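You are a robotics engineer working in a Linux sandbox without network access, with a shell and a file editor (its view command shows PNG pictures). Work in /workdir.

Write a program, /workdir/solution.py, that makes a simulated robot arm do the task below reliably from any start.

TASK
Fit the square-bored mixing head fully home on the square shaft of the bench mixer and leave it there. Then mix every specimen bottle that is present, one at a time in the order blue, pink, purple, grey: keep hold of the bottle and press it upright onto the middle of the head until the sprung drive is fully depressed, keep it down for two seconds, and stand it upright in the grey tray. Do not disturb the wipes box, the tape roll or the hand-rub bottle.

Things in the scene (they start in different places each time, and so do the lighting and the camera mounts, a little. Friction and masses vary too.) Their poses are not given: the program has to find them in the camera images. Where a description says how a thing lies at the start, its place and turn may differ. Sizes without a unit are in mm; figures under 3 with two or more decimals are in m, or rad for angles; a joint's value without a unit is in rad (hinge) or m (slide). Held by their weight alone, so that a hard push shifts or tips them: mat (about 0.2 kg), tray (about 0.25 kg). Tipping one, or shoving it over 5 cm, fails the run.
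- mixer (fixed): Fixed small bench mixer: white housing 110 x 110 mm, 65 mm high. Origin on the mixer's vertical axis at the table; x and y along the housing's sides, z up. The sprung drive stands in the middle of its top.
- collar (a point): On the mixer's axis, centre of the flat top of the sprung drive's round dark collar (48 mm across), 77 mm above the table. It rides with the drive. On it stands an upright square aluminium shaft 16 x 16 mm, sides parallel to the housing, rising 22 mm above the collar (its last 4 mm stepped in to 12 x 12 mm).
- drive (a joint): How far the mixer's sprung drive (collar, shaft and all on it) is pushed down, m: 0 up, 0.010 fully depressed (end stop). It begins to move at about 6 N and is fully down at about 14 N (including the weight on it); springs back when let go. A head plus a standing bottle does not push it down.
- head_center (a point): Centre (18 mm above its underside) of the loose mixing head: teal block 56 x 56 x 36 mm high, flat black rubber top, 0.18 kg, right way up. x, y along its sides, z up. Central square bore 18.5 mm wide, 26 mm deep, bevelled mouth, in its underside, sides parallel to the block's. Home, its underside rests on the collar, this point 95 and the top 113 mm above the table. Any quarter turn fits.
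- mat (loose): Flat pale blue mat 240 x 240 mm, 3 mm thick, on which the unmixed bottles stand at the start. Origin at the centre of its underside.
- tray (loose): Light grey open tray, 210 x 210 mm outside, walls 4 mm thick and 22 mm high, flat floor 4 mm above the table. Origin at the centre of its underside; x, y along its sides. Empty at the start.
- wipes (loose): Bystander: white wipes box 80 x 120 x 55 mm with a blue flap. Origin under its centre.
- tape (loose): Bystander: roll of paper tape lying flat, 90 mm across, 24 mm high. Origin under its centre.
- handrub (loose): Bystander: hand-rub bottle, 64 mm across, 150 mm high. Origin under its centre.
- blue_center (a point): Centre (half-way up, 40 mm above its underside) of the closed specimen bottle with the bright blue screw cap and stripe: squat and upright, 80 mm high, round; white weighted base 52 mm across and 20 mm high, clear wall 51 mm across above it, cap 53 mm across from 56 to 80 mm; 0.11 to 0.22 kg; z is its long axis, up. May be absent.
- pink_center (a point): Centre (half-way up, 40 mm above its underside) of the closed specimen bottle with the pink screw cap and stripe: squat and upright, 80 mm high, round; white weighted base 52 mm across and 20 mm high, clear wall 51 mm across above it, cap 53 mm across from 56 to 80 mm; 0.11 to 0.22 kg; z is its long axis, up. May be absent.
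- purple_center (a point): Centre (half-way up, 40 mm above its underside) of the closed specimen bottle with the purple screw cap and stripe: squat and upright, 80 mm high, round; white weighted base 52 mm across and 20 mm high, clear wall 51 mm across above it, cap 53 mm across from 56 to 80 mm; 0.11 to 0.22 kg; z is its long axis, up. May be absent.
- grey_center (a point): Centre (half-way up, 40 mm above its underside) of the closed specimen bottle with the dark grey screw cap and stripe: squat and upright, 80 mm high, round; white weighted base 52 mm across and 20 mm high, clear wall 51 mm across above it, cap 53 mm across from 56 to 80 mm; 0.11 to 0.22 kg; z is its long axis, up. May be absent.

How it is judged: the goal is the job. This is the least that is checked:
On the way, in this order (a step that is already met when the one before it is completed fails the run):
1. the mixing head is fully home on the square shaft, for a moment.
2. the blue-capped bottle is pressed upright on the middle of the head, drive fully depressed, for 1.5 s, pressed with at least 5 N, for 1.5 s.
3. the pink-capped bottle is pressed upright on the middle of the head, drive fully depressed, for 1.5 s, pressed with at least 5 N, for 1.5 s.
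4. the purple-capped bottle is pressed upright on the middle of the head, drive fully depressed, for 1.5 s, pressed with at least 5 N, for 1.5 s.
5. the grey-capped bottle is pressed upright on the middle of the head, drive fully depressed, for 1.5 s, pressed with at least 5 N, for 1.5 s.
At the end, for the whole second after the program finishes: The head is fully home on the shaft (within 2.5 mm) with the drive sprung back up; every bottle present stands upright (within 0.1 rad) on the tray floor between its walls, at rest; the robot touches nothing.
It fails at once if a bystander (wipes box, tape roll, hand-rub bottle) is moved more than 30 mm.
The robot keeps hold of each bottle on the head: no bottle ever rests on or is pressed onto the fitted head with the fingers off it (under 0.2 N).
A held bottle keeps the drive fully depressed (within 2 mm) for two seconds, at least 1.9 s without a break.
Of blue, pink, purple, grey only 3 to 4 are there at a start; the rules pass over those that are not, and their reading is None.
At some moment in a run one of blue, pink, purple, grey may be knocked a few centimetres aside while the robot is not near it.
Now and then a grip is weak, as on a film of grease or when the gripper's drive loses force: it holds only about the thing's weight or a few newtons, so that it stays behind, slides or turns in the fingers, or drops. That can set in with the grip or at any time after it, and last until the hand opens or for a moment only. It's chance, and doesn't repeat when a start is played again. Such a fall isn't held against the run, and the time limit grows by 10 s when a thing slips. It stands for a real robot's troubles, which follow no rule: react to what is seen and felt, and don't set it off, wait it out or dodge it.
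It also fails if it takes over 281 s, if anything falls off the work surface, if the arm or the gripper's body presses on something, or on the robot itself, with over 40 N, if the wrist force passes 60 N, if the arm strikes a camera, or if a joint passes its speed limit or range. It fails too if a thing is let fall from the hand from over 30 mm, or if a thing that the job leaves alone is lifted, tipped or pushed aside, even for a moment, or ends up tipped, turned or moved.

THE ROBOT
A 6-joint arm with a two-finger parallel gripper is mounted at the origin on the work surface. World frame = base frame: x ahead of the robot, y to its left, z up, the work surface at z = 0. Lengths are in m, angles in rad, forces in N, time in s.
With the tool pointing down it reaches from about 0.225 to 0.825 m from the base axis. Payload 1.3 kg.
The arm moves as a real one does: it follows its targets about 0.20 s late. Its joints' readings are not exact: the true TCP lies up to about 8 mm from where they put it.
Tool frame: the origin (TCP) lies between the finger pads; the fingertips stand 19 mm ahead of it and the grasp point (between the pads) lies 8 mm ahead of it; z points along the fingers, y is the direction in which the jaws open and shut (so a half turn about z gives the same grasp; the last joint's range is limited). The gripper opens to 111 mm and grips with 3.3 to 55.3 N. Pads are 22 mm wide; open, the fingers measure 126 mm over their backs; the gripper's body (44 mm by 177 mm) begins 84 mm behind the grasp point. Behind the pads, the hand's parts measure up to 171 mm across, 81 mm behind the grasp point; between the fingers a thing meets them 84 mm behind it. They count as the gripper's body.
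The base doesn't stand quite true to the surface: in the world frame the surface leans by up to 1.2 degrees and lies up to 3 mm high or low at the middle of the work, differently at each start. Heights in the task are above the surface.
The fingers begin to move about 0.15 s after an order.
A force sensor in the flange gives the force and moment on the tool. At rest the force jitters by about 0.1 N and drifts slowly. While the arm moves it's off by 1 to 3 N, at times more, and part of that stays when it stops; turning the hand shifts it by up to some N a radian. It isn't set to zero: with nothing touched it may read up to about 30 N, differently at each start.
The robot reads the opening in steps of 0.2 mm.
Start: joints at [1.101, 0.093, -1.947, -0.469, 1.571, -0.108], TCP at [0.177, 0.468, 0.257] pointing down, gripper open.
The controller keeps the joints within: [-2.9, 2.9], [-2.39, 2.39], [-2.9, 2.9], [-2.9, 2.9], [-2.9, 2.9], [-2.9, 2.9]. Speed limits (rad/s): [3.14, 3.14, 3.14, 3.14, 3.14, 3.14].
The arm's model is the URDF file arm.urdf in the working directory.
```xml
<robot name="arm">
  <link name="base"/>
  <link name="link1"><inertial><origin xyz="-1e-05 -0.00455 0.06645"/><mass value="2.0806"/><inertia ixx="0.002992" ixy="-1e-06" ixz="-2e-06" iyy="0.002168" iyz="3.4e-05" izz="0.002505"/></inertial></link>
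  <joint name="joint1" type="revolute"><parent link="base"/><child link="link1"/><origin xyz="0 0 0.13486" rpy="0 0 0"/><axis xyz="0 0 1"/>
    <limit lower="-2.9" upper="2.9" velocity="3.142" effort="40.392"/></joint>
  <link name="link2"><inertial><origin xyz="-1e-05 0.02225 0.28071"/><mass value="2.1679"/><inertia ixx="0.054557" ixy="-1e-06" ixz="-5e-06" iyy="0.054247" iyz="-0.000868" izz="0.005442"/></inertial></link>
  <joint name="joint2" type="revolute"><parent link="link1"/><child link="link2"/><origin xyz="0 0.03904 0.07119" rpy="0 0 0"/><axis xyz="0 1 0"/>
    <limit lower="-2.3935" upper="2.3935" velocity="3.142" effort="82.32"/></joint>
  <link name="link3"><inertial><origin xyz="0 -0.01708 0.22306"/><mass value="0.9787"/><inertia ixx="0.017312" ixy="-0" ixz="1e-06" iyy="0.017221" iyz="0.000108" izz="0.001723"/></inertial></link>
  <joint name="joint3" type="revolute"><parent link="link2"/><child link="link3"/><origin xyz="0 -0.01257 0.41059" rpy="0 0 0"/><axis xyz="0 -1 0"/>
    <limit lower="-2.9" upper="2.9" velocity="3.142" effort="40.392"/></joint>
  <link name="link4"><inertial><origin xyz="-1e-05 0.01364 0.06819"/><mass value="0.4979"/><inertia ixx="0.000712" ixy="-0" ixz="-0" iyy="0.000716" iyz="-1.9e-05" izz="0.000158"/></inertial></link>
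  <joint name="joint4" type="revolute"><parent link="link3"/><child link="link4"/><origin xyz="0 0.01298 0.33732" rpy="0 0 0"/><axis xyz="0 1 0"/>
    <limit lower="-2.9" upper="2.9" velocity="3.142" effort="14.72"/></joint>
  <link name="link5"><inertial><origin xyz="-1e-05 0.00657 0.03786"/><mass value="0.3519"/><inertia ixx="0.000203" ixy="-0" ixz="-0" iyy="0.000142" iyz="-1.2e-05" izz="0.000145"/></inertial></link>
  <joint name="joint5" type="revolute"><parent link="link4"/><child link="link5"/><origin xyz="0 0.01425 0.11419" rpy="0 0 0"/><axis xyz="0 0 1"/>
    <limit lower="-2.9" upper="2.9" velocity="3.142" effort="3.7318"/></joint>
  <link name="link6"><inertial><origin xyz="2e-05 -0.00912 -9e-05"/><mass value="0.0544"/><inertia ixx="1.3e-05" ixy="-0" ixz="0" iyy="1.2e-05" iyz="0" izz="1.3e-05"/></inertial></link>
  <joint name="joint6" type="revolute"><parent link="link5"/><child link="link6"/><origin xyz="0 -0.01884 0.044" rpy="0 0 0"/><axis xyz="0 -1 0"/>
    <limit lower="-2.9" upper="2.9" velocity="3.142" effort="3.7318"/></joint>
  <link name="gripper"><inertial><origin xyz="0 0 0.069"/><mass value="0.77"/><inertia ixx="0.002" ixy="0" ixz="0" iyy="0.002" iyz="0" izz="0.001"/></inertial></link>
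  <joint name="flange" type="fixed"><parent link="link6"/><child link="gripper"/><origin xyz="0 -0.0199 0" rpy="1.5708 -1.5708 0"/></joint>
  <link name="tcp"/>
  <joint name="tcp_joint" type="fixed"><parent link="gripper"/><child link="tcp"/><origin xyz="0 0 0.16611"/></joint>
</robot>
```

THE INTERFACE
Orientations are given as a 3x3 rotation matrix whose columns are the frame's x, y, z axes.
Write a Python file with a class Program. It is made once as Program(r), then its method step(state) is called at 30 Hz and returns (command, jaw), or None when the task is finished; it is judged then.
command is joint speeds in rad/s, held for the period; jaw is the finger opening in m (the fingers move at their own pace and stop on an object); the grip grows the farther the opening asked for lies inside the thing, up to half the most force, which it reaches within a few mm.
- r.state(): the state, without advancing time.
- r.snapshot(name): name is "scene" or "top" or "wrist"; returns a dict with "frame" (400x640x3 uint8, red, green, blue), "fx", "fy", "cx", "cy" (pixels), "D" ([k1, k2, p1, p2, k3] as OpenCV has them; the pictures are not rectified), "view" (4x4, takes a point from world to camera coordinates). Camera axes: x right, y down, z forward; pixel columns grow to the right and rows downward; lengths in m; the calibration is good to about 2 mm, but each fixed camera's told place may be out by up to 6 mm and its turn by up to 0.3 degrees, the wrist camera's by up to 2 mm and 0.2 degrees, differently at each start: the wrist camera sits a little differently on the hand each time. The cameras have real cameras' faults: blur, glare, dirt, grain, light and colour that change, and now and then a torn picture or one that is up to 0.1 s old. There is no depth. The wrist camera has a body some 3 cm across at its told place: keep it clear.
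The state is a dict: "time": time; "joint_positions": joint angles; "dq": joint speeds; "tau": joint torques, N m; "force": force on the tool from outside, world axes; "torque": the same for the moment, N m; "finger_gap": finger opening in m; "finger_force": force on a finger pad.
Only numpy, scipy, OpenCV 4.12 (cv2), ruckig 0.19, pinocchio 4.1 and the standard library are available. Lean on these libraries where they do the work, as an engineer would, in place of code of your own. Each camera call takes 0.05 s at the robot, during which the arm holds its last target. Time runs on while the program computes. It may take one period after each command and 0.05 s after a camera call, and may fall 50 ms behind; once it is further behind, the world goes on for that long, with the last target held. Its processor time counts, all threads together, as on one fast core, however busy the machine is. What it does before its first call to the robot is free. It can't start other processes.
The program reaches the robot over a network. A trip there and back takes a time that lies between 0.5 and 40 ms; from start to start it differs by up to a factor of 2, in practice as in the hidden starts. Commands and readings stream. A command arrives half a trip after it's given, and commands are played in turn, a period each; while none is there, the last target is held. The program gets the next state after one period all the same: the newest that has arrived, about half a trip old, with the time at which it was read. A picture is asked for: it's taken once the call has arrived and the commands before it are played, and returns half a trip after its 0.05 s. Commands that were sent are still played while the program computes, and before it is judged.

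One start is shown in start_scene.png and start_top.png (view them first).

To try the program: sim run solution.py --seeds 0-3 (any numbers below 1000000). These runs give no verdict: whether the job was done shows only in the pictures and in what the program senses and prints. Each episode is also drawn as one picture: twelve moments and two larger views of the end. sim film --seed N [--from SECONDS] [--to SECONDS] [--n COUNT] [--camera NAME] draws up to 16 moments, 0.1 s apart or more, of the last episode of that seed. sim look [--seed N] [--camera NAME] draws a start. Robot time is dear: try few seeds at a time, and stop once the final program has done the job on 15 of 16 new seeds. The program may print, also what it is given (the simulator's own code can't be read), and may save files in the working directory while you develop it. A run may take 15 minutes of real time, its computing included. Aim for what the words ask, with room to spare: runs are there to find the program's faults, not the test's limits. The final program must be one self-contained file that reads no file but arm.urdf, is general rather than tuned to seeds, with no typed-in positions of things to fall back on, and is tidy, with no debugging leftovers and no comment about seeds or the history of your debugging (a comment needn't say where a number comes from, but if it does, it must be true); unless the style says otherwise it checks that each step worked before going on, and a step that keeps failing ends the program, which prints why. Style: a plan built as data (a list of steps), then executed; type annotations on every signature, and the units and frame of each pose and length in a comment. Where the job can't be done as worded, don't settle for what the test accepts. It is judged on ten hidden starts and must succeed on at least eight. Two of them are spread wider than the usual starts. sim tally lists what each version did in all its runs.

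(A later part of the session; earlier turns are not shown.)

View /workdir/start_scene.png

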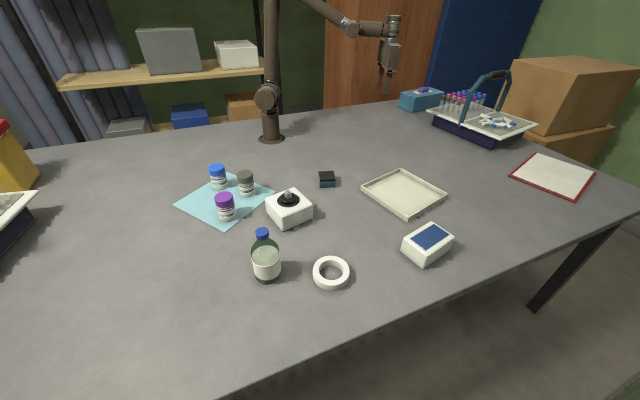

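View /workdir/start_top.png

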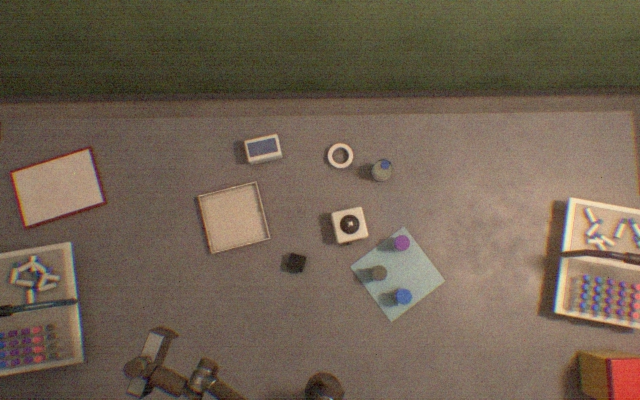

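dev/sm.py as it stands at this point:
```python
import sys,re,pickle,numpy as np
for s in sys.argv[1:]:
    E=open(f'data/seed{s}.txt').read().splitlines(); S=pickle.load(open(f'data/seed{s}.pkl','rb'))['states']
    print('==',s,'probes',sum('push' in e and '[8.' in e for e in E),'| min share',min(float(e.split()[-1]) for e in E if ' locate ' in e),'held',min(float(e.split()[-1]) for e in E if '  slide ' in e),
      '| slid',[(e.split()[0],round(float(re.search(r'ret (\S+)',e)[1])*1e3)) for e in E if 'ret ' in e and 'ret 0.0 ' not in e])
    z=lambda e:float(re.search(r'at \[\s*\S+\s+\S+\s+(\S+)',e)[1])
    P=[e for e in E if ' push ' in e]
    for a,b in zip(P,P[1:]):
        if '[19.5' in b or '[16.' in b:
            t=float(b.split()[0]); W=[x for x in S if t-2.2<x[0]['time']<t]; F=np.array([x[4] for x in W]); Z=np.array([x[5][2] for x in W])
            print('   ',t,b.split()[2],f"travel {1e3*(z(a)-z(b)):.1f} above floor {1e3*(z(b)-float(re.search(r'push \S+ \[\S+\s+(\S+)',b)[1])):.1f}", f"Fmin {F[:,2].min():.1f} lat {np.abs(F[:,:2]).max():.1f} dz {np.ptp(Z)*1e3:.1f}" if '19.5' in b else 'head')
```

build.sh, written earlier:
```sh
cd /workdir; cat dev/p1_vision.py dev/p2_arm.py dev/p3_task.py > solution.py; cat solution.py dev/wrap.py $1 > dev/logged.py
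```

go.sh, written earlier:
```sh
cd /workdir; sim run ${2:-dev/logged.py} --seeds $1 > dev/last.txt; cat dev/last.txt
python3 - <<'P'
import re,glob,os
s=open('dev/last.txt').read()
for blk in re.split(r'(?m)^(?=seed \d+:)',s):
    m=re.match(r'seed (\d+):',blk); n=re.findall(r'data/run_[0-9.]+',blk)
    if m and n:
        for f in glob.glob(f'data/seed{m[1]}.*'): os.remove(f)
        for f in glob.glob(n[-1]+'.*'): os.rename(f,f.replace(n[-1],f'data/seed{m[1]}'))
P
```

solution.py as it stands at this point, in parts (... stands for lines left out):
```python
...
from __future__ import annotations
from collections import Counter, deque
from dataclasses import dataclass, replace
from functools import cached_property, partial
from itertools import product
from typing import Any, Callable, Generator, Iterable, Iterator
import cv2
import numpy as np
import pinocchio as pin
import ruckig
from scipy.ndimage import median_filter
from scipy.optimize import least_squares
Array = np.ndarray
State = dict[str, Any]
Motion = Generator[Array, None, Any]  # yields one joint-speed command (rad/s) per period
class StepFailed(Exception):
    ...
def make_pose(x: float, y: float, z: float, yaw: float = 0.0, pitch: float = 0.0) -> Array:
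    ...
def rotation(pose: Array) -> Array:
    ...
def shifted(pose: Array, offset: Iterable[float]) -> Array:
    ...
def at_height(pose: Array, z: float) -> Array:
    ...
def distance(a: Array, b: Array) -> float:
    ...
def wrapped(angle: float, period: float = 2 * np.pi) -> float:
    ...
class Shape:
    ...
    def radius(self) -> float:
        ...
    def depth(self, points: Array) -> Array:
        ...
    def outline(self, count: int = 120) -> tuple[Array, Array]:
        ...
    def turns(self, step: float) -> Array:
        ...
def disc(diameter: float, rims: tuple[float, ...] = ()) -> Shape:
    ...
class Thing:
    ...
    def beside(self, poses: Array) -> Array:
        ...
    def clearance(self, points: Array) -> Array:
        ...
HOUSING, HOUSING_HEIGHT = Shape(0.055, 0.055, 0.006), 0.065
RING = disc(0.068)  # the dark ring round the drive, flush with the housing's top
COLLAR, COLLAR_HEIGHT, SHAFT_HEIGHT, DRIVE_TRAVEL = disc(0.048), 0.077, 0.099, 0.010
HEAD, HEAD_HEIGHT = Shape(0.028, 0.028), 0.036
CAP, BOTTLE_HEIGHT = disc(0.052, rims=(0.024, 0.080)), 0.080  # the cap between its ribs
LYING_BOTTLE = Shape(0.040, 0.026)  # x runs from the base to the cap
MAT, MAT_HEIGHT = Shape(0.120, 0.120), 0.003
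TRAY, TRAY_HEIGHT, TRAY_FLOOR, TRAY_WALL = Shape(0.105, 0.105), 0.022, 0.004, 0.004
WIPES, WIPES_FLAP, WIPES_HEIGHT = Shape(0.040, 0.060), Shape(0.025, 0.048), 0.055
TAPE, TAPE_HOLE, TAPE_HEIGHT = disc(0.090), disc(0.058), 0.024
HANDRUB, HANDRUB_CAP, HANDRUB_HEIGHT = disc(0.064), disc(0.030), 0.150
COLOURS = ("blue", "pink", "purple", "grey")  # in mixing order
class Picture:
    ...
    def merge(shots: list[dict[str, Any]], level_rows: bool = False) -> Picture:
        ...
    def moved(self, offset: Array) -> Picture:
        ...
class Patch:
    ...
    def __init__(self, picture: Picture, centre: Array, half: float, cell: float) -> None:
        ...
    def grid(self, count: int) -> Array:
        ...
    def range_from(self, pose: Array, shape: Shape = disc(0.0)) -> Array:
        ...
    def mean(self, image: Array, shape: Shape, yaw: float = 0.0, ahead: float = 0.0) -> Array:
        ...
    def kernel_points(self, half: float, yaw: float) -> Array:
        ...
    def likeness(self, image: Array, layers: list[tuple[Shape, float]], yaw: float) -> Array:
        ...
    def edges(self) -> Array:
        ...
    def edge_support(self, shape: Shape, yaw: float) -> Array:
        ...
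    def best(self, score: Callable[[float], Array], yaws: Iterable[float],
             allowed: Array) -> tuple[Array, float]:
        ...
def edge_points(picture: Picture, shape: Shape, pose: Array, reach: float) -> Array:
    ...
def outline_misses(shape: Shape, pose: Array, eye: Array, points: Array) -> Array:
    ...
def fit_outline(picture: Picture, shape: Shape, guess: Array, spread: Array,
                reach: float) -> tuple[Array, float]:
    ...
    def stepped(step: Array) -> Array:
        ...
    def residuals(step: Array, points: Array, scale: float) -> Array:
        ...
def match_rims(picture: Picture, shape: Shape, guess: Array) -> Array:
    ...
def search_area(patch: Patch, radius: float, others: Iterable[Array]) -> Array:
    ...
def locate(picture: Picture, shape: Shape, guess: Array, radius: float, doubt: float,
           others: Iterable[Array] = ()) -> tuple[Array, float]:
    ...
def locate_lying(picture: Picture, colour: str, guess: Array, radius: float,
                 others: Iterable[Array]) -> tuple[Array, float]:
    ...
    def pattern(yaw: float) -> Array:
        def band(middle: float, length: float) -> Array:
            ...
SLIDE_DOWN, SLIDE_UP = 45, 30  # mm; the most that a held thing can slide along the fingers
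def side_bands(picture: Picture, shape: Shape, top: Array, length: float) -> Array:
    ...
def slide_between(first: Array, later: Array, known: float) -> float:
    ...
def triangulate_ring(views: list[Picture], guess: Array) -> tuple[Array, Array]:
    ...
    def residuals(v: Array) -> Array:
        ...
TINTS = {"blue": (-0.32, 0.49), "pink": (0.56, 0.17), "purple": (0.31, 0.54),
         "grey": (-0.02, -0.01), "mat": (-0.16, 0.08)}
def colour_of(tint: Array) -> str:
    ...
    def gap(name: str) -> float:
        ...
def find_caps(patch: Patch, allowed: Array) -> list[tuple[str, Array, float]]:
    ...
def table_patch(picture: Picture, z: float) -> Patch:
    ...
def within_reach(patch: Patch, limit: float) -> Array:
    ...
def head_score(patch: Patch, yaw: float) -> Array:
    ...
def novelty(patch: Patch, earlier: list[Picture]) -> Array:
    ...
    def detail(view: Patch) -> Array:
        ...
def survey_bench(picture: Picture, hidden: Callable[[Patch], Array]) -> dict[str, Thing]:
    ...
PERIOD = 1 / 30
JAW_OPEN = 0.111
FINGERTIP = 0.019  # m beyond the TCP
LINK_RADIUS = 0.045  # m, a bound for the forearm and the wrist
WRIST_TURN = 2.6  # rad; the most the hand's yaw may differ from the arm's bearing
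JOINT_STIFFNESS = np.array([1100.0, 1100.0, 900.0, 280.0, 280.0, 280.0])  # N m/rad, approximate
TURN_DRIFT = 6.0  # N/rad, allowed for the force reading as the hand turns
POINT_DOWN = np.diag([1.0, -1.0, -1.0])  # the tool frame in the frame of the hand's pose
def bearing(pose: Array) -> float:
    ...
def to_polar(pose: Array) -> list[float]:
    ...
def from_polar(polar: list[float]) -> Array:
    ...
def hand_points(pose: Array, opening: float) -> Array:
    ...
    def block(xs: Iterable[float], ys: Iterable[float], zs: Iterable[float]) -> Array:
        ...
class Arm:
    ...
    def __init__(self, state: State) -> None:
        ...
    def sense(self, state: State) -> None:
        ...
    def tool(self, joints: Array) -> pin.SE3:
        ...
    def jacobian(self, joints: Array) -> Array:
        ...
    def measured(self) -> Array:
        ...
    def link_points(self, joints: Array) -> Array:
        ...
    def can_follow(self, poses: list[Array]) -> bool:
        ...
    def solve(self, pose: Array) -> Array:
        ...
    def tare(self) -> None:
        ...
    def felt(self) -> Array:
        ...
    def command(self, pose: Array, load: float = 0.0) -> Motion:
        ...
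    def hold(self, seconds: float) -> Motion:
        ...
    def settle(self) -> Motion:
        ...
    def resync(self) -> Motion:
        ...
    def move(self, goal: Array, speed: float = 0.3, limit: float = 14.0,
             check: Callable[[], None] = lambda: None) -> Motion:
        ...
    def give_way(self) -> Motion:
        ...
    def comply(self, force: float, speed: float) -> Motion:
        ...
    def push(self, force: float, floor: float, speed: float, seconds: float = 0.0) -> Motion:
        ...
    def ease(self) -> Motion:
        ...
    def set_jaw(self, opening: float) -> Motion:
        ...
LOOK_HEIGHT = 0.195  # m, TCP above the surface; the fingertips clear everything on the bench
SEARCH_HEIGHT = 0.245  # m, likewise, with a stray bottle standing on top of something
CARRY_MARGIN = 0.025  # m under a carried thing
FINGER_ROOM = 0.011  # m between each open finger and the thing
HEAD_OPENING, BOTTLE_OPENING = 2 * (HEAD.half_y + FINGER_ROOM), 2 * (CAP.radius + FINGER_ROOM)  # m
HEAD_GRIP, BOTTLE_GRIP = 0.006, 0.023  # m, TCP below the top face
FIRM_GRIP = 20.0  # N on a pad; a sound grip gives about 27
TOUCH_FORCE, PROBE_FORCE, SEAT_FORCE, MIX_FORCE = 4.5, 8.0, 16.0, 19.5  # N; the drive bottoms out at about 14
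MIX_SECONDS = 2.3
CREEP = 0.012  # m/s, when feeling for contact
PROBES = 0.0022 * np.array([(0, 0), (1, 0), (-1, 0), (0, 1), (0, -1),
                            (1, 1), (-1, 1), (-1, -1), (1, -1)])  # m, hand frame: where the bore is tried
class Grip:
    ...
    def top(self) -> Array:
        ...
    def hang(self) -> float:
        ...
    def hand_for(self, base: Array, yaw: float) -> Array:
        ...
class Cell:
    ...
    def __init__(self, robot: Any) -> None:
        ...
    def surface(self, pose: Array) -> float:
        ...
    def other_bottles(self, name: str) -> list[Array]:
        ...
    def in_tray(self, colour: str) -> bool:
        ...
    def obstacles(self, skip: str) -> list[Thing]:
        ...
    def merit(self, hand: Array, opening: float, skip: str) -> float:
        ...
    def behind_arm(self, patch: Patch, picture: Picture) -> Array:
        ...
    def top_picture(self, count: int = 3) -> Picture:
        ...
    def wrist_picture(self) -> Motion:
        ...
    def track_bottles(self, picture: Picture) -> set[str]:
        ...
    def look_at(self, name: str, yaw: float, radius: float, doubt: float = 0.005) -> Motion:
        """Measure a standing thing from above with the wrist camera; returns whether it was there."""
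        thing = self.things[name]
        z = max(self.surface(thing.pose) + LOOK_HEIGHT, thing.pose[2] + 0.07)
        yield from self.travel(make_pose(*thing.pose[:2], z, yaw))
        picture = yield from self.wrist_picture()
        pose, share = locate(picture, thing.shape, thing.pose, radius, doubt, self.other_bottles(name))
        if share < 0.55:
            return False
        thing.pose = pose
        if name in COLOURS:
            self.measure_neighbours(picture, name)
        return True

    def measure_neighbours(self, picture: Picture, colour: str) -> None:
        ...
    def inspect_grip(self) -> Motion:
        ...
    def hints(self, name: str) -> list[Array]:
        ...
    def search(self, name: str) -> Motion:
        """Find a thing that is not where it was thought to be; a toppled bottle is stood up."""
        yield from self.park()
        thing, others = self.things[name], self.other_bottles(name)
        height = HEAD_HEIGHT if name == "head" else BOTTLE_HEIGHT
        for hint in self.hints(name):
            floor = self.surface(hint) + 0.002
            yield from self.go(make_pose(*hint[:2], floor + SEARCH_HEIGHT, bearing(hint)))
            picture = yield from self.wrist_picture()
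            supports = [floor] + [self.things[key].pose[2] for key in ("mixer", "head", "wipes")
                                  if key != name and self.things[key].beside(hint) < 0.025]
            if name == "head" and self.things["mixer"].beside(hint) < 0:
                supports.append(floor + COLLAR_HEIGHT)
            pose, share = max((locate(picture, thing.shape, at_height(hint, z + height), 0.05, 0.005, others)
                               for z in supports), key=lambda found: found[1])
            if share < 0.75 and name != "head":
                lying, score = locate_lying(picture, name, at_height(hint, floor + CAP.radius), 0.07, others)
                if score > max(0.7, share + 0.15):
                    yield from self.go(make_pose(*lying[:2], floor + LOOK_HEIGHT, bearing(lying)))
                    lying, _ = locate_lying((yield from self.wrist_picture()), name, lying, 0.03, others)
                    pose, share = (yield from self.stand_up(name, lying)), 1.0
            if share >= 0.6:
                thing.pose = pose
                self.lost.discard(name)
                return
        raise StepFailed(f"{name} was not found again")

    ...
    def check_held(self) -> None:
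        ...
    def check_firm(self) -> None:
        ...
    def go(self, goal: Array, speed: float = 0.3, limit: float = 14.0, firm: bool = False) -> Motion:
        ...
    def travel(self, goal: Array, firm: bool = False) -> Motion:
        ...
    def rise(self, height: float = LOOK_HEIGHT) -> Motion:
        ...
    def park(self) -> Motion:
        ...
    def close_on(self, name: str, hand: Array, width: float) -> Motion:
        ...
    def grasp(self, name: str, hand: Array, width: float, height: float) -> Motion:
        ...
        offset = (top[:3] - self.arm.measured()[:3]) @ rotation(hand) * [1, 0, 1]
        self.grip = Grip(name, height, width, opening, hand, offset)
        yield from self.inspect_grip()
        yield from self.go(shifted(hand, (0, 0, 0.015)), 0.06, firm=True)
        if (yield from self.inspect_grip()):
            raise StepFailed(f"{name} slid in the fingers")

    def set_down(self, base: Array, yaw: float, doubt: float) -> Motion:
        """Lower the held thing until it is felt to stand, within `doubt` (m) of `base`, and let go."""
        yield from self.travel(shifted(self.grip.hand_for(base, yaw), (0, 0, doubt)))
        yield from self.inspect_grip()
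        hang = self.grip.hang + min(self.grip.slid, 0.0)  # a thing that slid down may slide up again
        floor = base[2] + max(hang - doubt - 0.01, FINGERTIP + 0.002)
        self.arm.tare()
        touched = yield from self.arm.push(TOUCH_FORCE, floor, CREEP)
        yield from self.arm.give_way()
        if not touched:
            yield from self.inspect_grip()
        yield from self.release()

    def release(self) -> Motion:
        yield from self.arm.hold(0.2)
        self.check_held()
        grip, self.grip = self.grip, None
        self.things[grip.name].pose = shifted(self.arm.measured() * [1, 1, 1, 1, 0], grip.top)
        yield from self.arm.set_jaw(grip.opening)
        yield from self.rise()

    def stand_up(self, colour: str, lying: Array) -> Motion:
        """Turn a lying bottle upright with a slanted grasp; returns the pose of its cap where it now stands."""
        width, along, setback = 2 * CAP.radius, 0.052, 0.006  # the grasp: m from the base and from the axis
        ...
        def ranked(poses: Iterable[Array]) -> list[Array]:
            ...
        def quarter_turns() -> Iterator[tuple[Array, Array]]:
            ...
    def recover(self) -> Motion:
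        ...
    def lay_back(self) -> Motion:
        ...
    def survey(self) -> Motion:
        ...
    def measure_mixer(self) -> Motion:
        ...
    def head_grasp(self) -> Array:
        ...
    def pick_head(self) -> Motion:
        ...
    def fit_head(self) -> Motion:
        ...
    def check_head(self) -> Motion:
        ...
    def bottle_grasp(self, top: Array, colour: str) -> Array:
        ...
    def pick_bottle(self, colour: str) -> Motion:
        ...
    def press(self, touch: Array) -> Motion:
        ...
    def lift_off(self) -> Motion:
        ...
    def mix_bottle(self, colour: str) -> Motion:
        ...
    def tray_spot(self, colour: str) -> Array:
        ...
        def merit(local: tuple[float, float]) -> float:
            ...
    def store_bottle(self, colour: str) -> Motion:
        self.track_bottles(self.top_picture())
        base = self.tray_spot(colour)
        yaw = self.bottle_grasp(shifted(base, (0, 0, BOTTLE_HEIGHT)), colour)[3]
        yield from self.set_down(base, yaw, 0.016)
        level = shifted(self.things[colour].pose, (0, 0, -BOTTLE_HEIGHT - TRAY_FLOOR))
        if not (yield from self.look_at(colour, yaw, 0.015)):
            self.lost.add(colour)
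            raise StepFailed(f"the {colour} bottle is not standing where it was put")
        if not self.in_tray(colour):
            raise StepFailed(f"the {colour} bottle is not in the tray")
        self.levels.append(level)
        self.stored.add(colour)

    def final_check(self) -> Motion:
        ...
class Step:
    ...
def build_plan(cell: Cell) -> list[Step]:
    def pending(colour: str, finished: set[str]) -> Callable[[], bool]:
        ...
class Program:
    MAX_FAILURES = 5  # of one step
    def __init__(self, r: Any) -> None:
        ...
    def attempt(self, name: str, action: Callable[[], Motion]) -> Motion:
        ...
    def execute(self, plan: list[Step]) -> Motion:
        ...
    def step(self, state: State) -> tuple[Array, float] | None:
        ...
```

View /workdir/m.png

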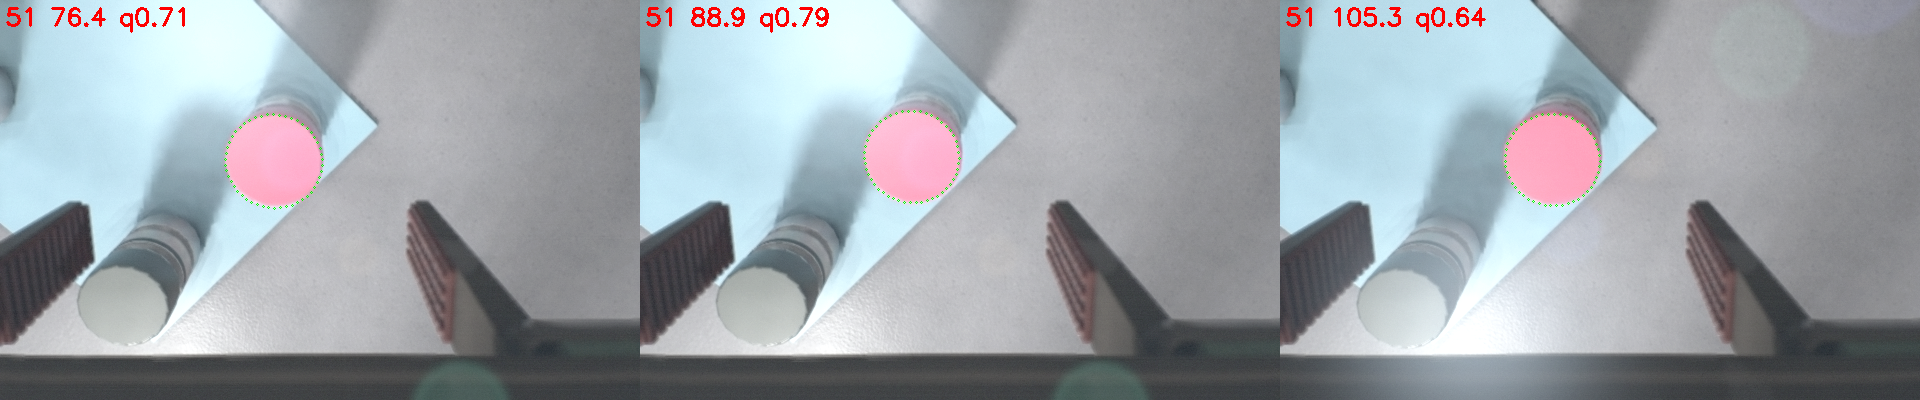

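```bash
cd /workdir && cat > dev/e5.py <<'E'
exec(open('dev/ed.py').read())
between(T,'    def set_down(','    def release(','''    def set_down(self, base: Array, yaw: float, doubt: float) -> Motion:
        """Lower the held thing onto a place known to `doubt` (m) and let go; returns whether it was felt to land."""
        grip = self.grip
        above = shifted(grip.hand_for(base, yaw), (0, 0, 0.04))
        if distance(above, self.arm.pose) > 0.008 or self.arm.pose[2] > above[2]:
            yield from self.travel(above)
        yield from self.inspect_grip()
        yield from self.go(shifted(grip.hand_for(base, yaw), (0, 0, doubt)), 0.1)
        yield from self.arm.settle()
        hang = grip.hang + min(grip.slid, 0.0)  # a thing that slid down may slide up again
        self.arm.tare()
        landed = yield from self.arm.push(TOUCH_FORCE, base[2] + max(hang - doubt - 0.01, FINGERTIP + 0.002), CREEP)
        yield from self.arm.give_way()
        yield from self.release()
        if not landed:
            self.things[grip.name].pose[2] = base[2] + grip.height
        return landed

''')
sub(T,'''        yield from self.set_down(base, yaw, 0.016)
''','''        landed = yield from self.set_down(base, yaw, 0.016)
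''')
sub(T,'''        self.levels.append(level)
''','''        if landed:
            self.levels.append(level)
''')
sub(T,"if share < 0.55:\n            return False","if share < 0.5:\n            return False")
sub(T,"if share >= 0.6:","if share >= 0.55:")
E
python3 dev/e5.py; cat > dev/inj2.py <<'E'

_fit = Cell.fit_head
def _f(s):
    m = s.things['mixer']; true = m.pose.copy(); m.pose = true + [0.0022, -0.0032, 0, 0, 0]
    try: yield from _fit(s)
    finally: m.pose = true
Cell.fit_head = _f
_press = Cell.press; _k = []
def _p(s, touch):
    if s.grip.name not in _k and len(_k) < 2:
        _k.append(s.grip.name); s.arm.jaw = s.arm.state['finger_gap'] - (0.0002, -0.0001)[len(_k) - 1]
    return (yield from _press(s, touch))
Cell.press = _p
E
sh dev/build.sh dev/inj2.py; sh dev/go.sh 52,53; python3 dev/sm.py 52 53; awk '$1>24 && $1<150' data/seed52.txt | cut -c1-170
```

```text
seed 52: ran (213.42 s, 7.14 s of it while the program computed)
  peaks (forces smoothed over 0.04 s; joint_speed as a share of its limit): {'wrist_N': 19.37, 'joint_speed': 0.4}
  printed:
    100.9 s, mix pink: the pink bottle did not keep the drive down
    Done: the head is fitted; mixed and stored: blue, pink, purple, grey
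    data/run_1799225279.83
seed 53: ran (190.41 s, 6.19 s of it while the program computed)
  peaks (forces smoothed over 0.04 s; joint_speed as a share of its limit): {'wrist_N': 17.51, 'joint_speed': 0.39}
  printed:
    22.3 s, pick the head: the grip on head has gone weak
    113.9 s, mix purple: the purple bottle did not keep the drive down
    Done: the head is fitted; mixed and stored: blue, purple, grey
    data/run_1799225255.48
seed 52 drawn, picture: /workdir/pics/film_28_52.png
seed 53 drawn, picture: /workdir/pics/film_28_53.png
2 run
== 52 probes 3 | min share 0.82 held 0.39 | slid [('100.9', 15)]
    42.0 True travel 16.3 above floor 9.6 head
    67.6 True travel 8.4 above floor 17.8 Fmin 17.3 lat 2.8 dz 0.1
    98.8 False travel 25.2 above floor -0.1 Fmin 4.8 lat 2.5 dz 19.4
    128.3 True travel 9.2 above floor 8.5 Fmin 17.3 lat 1.5 dz 0.0
    162.7 True travel 7.7 above floor 14.1 Fmin 17.2 lat 3.4 dz 0.0
    195.7 True travel 9.3 above floor 16.1 Fmin 16.8 lat 4.5 dz 0.1
== 53 probes 4 | min share 0.76 held 0.58 | slid [('112.3', 13)]
    56.9 True travel 16.3 above floor 9.4 head
    81.0 True travel 9.9 above floor 15.3 Fmin 17.0 lat 3.4 dz 0.1
    111.9 False travel 23.2 above floor -0.2 Fmin 4.3 lat 2.1 dz 22.6
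    140.2 True travel 9.2 above floor 14.2 Fmin 17.5 lat 2.7 dz 0.0
    172.6 True travel 9.6 above floor 14.3 Fmin 17.2 lat 2.4 dz 0.1
  25.2     slide 0 0.97
  25.2 inspect_grip [0.1421 0.     6.1247] slid 0.0 ret 0.0 gap 0.0557 f 27.6
  25.2 fit_head
  28.9     slide 0 0.87
  28.9 inspect_grip [0.1421 0.     6.1247] slid 0.0 ret 0.0 gap 0.0557 f 27.6
  31.9 push True [8.    0.12  0.012 0.2  ] at [ 0.6867  0.0629  0.1279 -0.4534  0.0002] felt [0.4 0.1 6.9]
  35.4 push True [8.    0.12  0.012 0.2  ] at [ 0.6892  0.0617  0.1319 -0.4621 -0.0004] felt [3.6 0.8 7.7]
  39.3 push False [8.    0.12  0.012 0.2  ] at [ 0.6843  0.0641  0.1199 -0.4545  0.0007] felt [-0.   1.   1.6]
  42.0 push True [16.     0.094  0.012  0.3  ] at [ 0.6847  0.0641  0.1036 -0.4515  0.0004] felt [-2.3 -0.4 15.2]
  44.3 ease at [ 0.6842  0.0642  0.1138 -0.4686  0.0108] felt [4.9 1.5 4.3]
  45.0     slide 0 0.93
  45.0 inspect_grip [0.1421 0.     6.1247] slid 0.0 ret 0.0 gap 0.0557 f 27.6
  45.0 release
  46.9 check_head
  47.8     locate 0.028 guess [ 0.6832  0.0647  0.121  -0.4571] -> [0.684  0.0639 0.1198 1.1099] 0.82
  47.8 pick_bottle blue
  51.1     locate 0.026 guess [ 0.446  -0.366   0.0891  0.    ] -> [ 0.4439 -0.3752  0.0876  0.    ] 0.89
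  51.1     locate 0.026 guess [ 0.497  -0.324   0.0876  0.    ] -> [ 0.4962 -0.3331  0.0869  0.    ] 0.94
  51.1     locate 0.026 guess [ 0.488  -0.435   0.0876  0.    ] -> [ 0.4834 -0.4388  0.0874  0.    ] 0.82
  51.1 grasp blue [ 0.4439 -0.3752  0.0646 -1.8017  0.    ] 0.052 0.08
  56.0     slide 0 1.00
  56.0 inspect_grip [-0.0086  0.     23.172 ] slid 0.0 ret 0.0 gap 0.0519 f 27.6
  57.4     slide 0 0.99
  57.4 inspect_grip [-0.0086  0.     23.172 ] slid 0.0 ret 0.0 gap 0.0519 f 27.6
  57.4 mix_bottle blue
  61.3     slide 0 0.82
  61.3 inspect_grip [-0.0086  0.     23.172 ] slid 0.0 ret 0.0 gap 0.0519 f 27.6
  63.6 push True [4.5    0.1481 0.012 ] at [ 0.685   0.0661  0.1743 -0.4531 -0.003 ] felt [-0.4  0.7  4.1]
  67.6 push True [19.5     0.1481  0.012   2.3   ] at [ 0.6853  0.066   0.1659 -0.4527 -0.0047] felt [-2.6  1.1 20.3]
  67.6 lift_off
  68.1     slide 1 0.67
  68.1 inspect_grip [-0.0086  0.     23.172 ] slid 0.0 ret 0.0 gap 0.0522 f 17.3
  69.8     slide 0 0.84
  69.8 inspect_grip [-0.0086  0.     23.172 ] slid 0.0 ret 0.0 gap 0.0522 f 17.4
  69.8 store_bottle blue
  69.8 set_down [0.4989 0.4387 0.0101 1.26   0.    ] 0.7212055527819643 0.016
  74.4     slide 0 0.55
  74.4 inspect_grip [-0.0086  0.     23.172 ] slid 0.0 ret 0.0 gap 0.0522 f 17.3
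  77.1 push True [4.5    0.0409 0.012 ] at [ 0.4997  0.4397  0.0696  0.722  -0.0044] felt [-0.9 -0.2  4. ]
  77.1 release
  79.6     locate 0.026 guess [0.5    0.4398 0.0927 0.7223] -> [0.5    0.4392 0.0916 0.7223] 0.93
  79.6 pick_bottle pink
  83.8     locate 0.026 guess [ 0.575  -0.381   0.0891  0.    ] -> [ 0.5734 -0.386   0.0865  0.    ] 0.94
  83.8 grasp pink [ 0.5734 -0.386   0.0635 -0.5925  0.    ] 0.052 0.08
  88.5     slide 0 1.00
  88.5 inspect_grip [ 0.1008 -0.     23.1786] slid 0.0 ret 0.0 gap 0.0519 f 27.7
  89.8     slide 0 0.97
  89.8 inspect_grip [ 0.1008 -0.     23.1786] slid 0.0 ret 0.0 gap 0.0519 f 27.7
  89.8 mix_bottle pink
  93.5     slide 0 0.61
  93.5 inspect_grip [ 0.1008 -0.     23.1786] slid 0.0 ret 0.0 gap 0.0519 f 27.7
  95.9 push True [4.5    0.1481 0.012 ] at [ 0.6846  0.0662  0.1732  0.0974 -0.0008] felt [-1.7 -0.4  4.3]
  98.8 push False [19.5     0.1481  0.012   2.3   ] at [0.6808 0.0657 0.148  0.0979 0.0167] felt [-2.1 -1.3  6.1]
  98.8 lift_off
  99.5     slide 19 0.39
  99.5 inspect_grip [ 0.1008 -0.     23.1786] slid 0.0 ret 0.0 gap 0.0522 f 1.2
 100.9     slide 15 0.45
 100.9 inspect_grip [ 0.1008 -0.     23.1786] slid 0.015 ret 0.015 gap 0.0522 f 1.2
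 100.9 recover
 100.9 set_down [ 0.5734 -0.386   0.0065  0.      0.    ] -0.5924728409400128 0.008
 105.2     slide 15 0.60
 105.2 inspect_grip [ 0.1008 -0.     23.1786] slid 0.015 ret 0.0 gap 0.0522 f 1.5
 108.5 push True [4.5    0.0303 0.012 ] at [ 0.5744 -0.3864  0.0367 -0.5916 -0.0042] felt [-1.1  1.1  3.9]
 108.5 release
 110.7 pick_bottle pink
 111.6     locate 0.026 guess [ 0.5744 -0.3864  0.0742 -0.5919] -> [ 0.5755 -0.3869  0.0784 -0.5919] 0.97
 111.6 grasp pink [ 0.5755 -0.3869  0.0554 -0.5918  0.    ] 0.052 0.08
 116.2     slide 0 1.00
 116.2 inspect_grip [ 0.1073  0.     23.1633] slid 0.0 ret 0.0 gap 0.0517 f 27.6
 117.6     slide 0 0.98
 117.6 inspect_grip [ 0.1073  0.     23.1633] slid 0.0 ret 0.0 gap 0.0517 f 27.7
 117.6 mix_bottle pink
 121.3     slide 0 0.70
 121.3 inspect_grip [ 0.1073  0.     23.1633] slid 0.0 ret 0.0 gap 0.0517 f 27.7
 124.4 push True [4.5    0.1481 0.012 ] at [ 0.6849  0.0662  0.1658  0.1035 -0.0017] felt [ 0.3 -0.3  3.9]
 128.3 push True [19.5     0.1481  0.012   2.3   ] at [ 0.6853  0.0663  0.1566  0.0976 -0.0008] felt [-1.4  0.1 19.4]
 128.3 lift_off
 128.8     slide 0 0.60
 128.8 inspect_grip [ 0.1073  0.     23.1633] slid 0.0 ret 0.0 gap 0.0517 f 27.6
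 130.6     slide 0 0.67
 130.6 inspect_grip [ 0.1073  0.     23.1633] slid 0.0 ret 0.0 gap 0.0517 f 27.7
 130.6 store_bottle pink
 130.6 set_down [0.4075 0.468  0.0127 1.26   0.    ] 0.8543712368046612 0.016
 135.5     slide 0 0.58
 135.5 inspect_grip [ 0.1073  0.     23.1633] slid 0.0 ret 0.0 gap 0.0517 f 27.7
 139.2 push True [4.5    0.0436 0.012 ] at [ 0.408   0.4691  0.0607  0.8696 -0.0043] felt [-0.4 -1.3  4.3]
 139.2 release
 141.8     locate 0.026 guess [0.4082 0.4694 0.0838 0.8604] -> [0.4077 0.4689 0.0846 0.8604] 0.88
 141.8 pick_bottle purple
 146.1     locate 0.026 guess [ 0.5    -0.324   0.0869  0.    ] -> [ 0.4962 -0.3316  0.0839  0.    ] 0.96
 146.1 grasp purple [ 0.4962 -0.3316  0.0609 -0.5892  0.    ] 0.052 0.08
```

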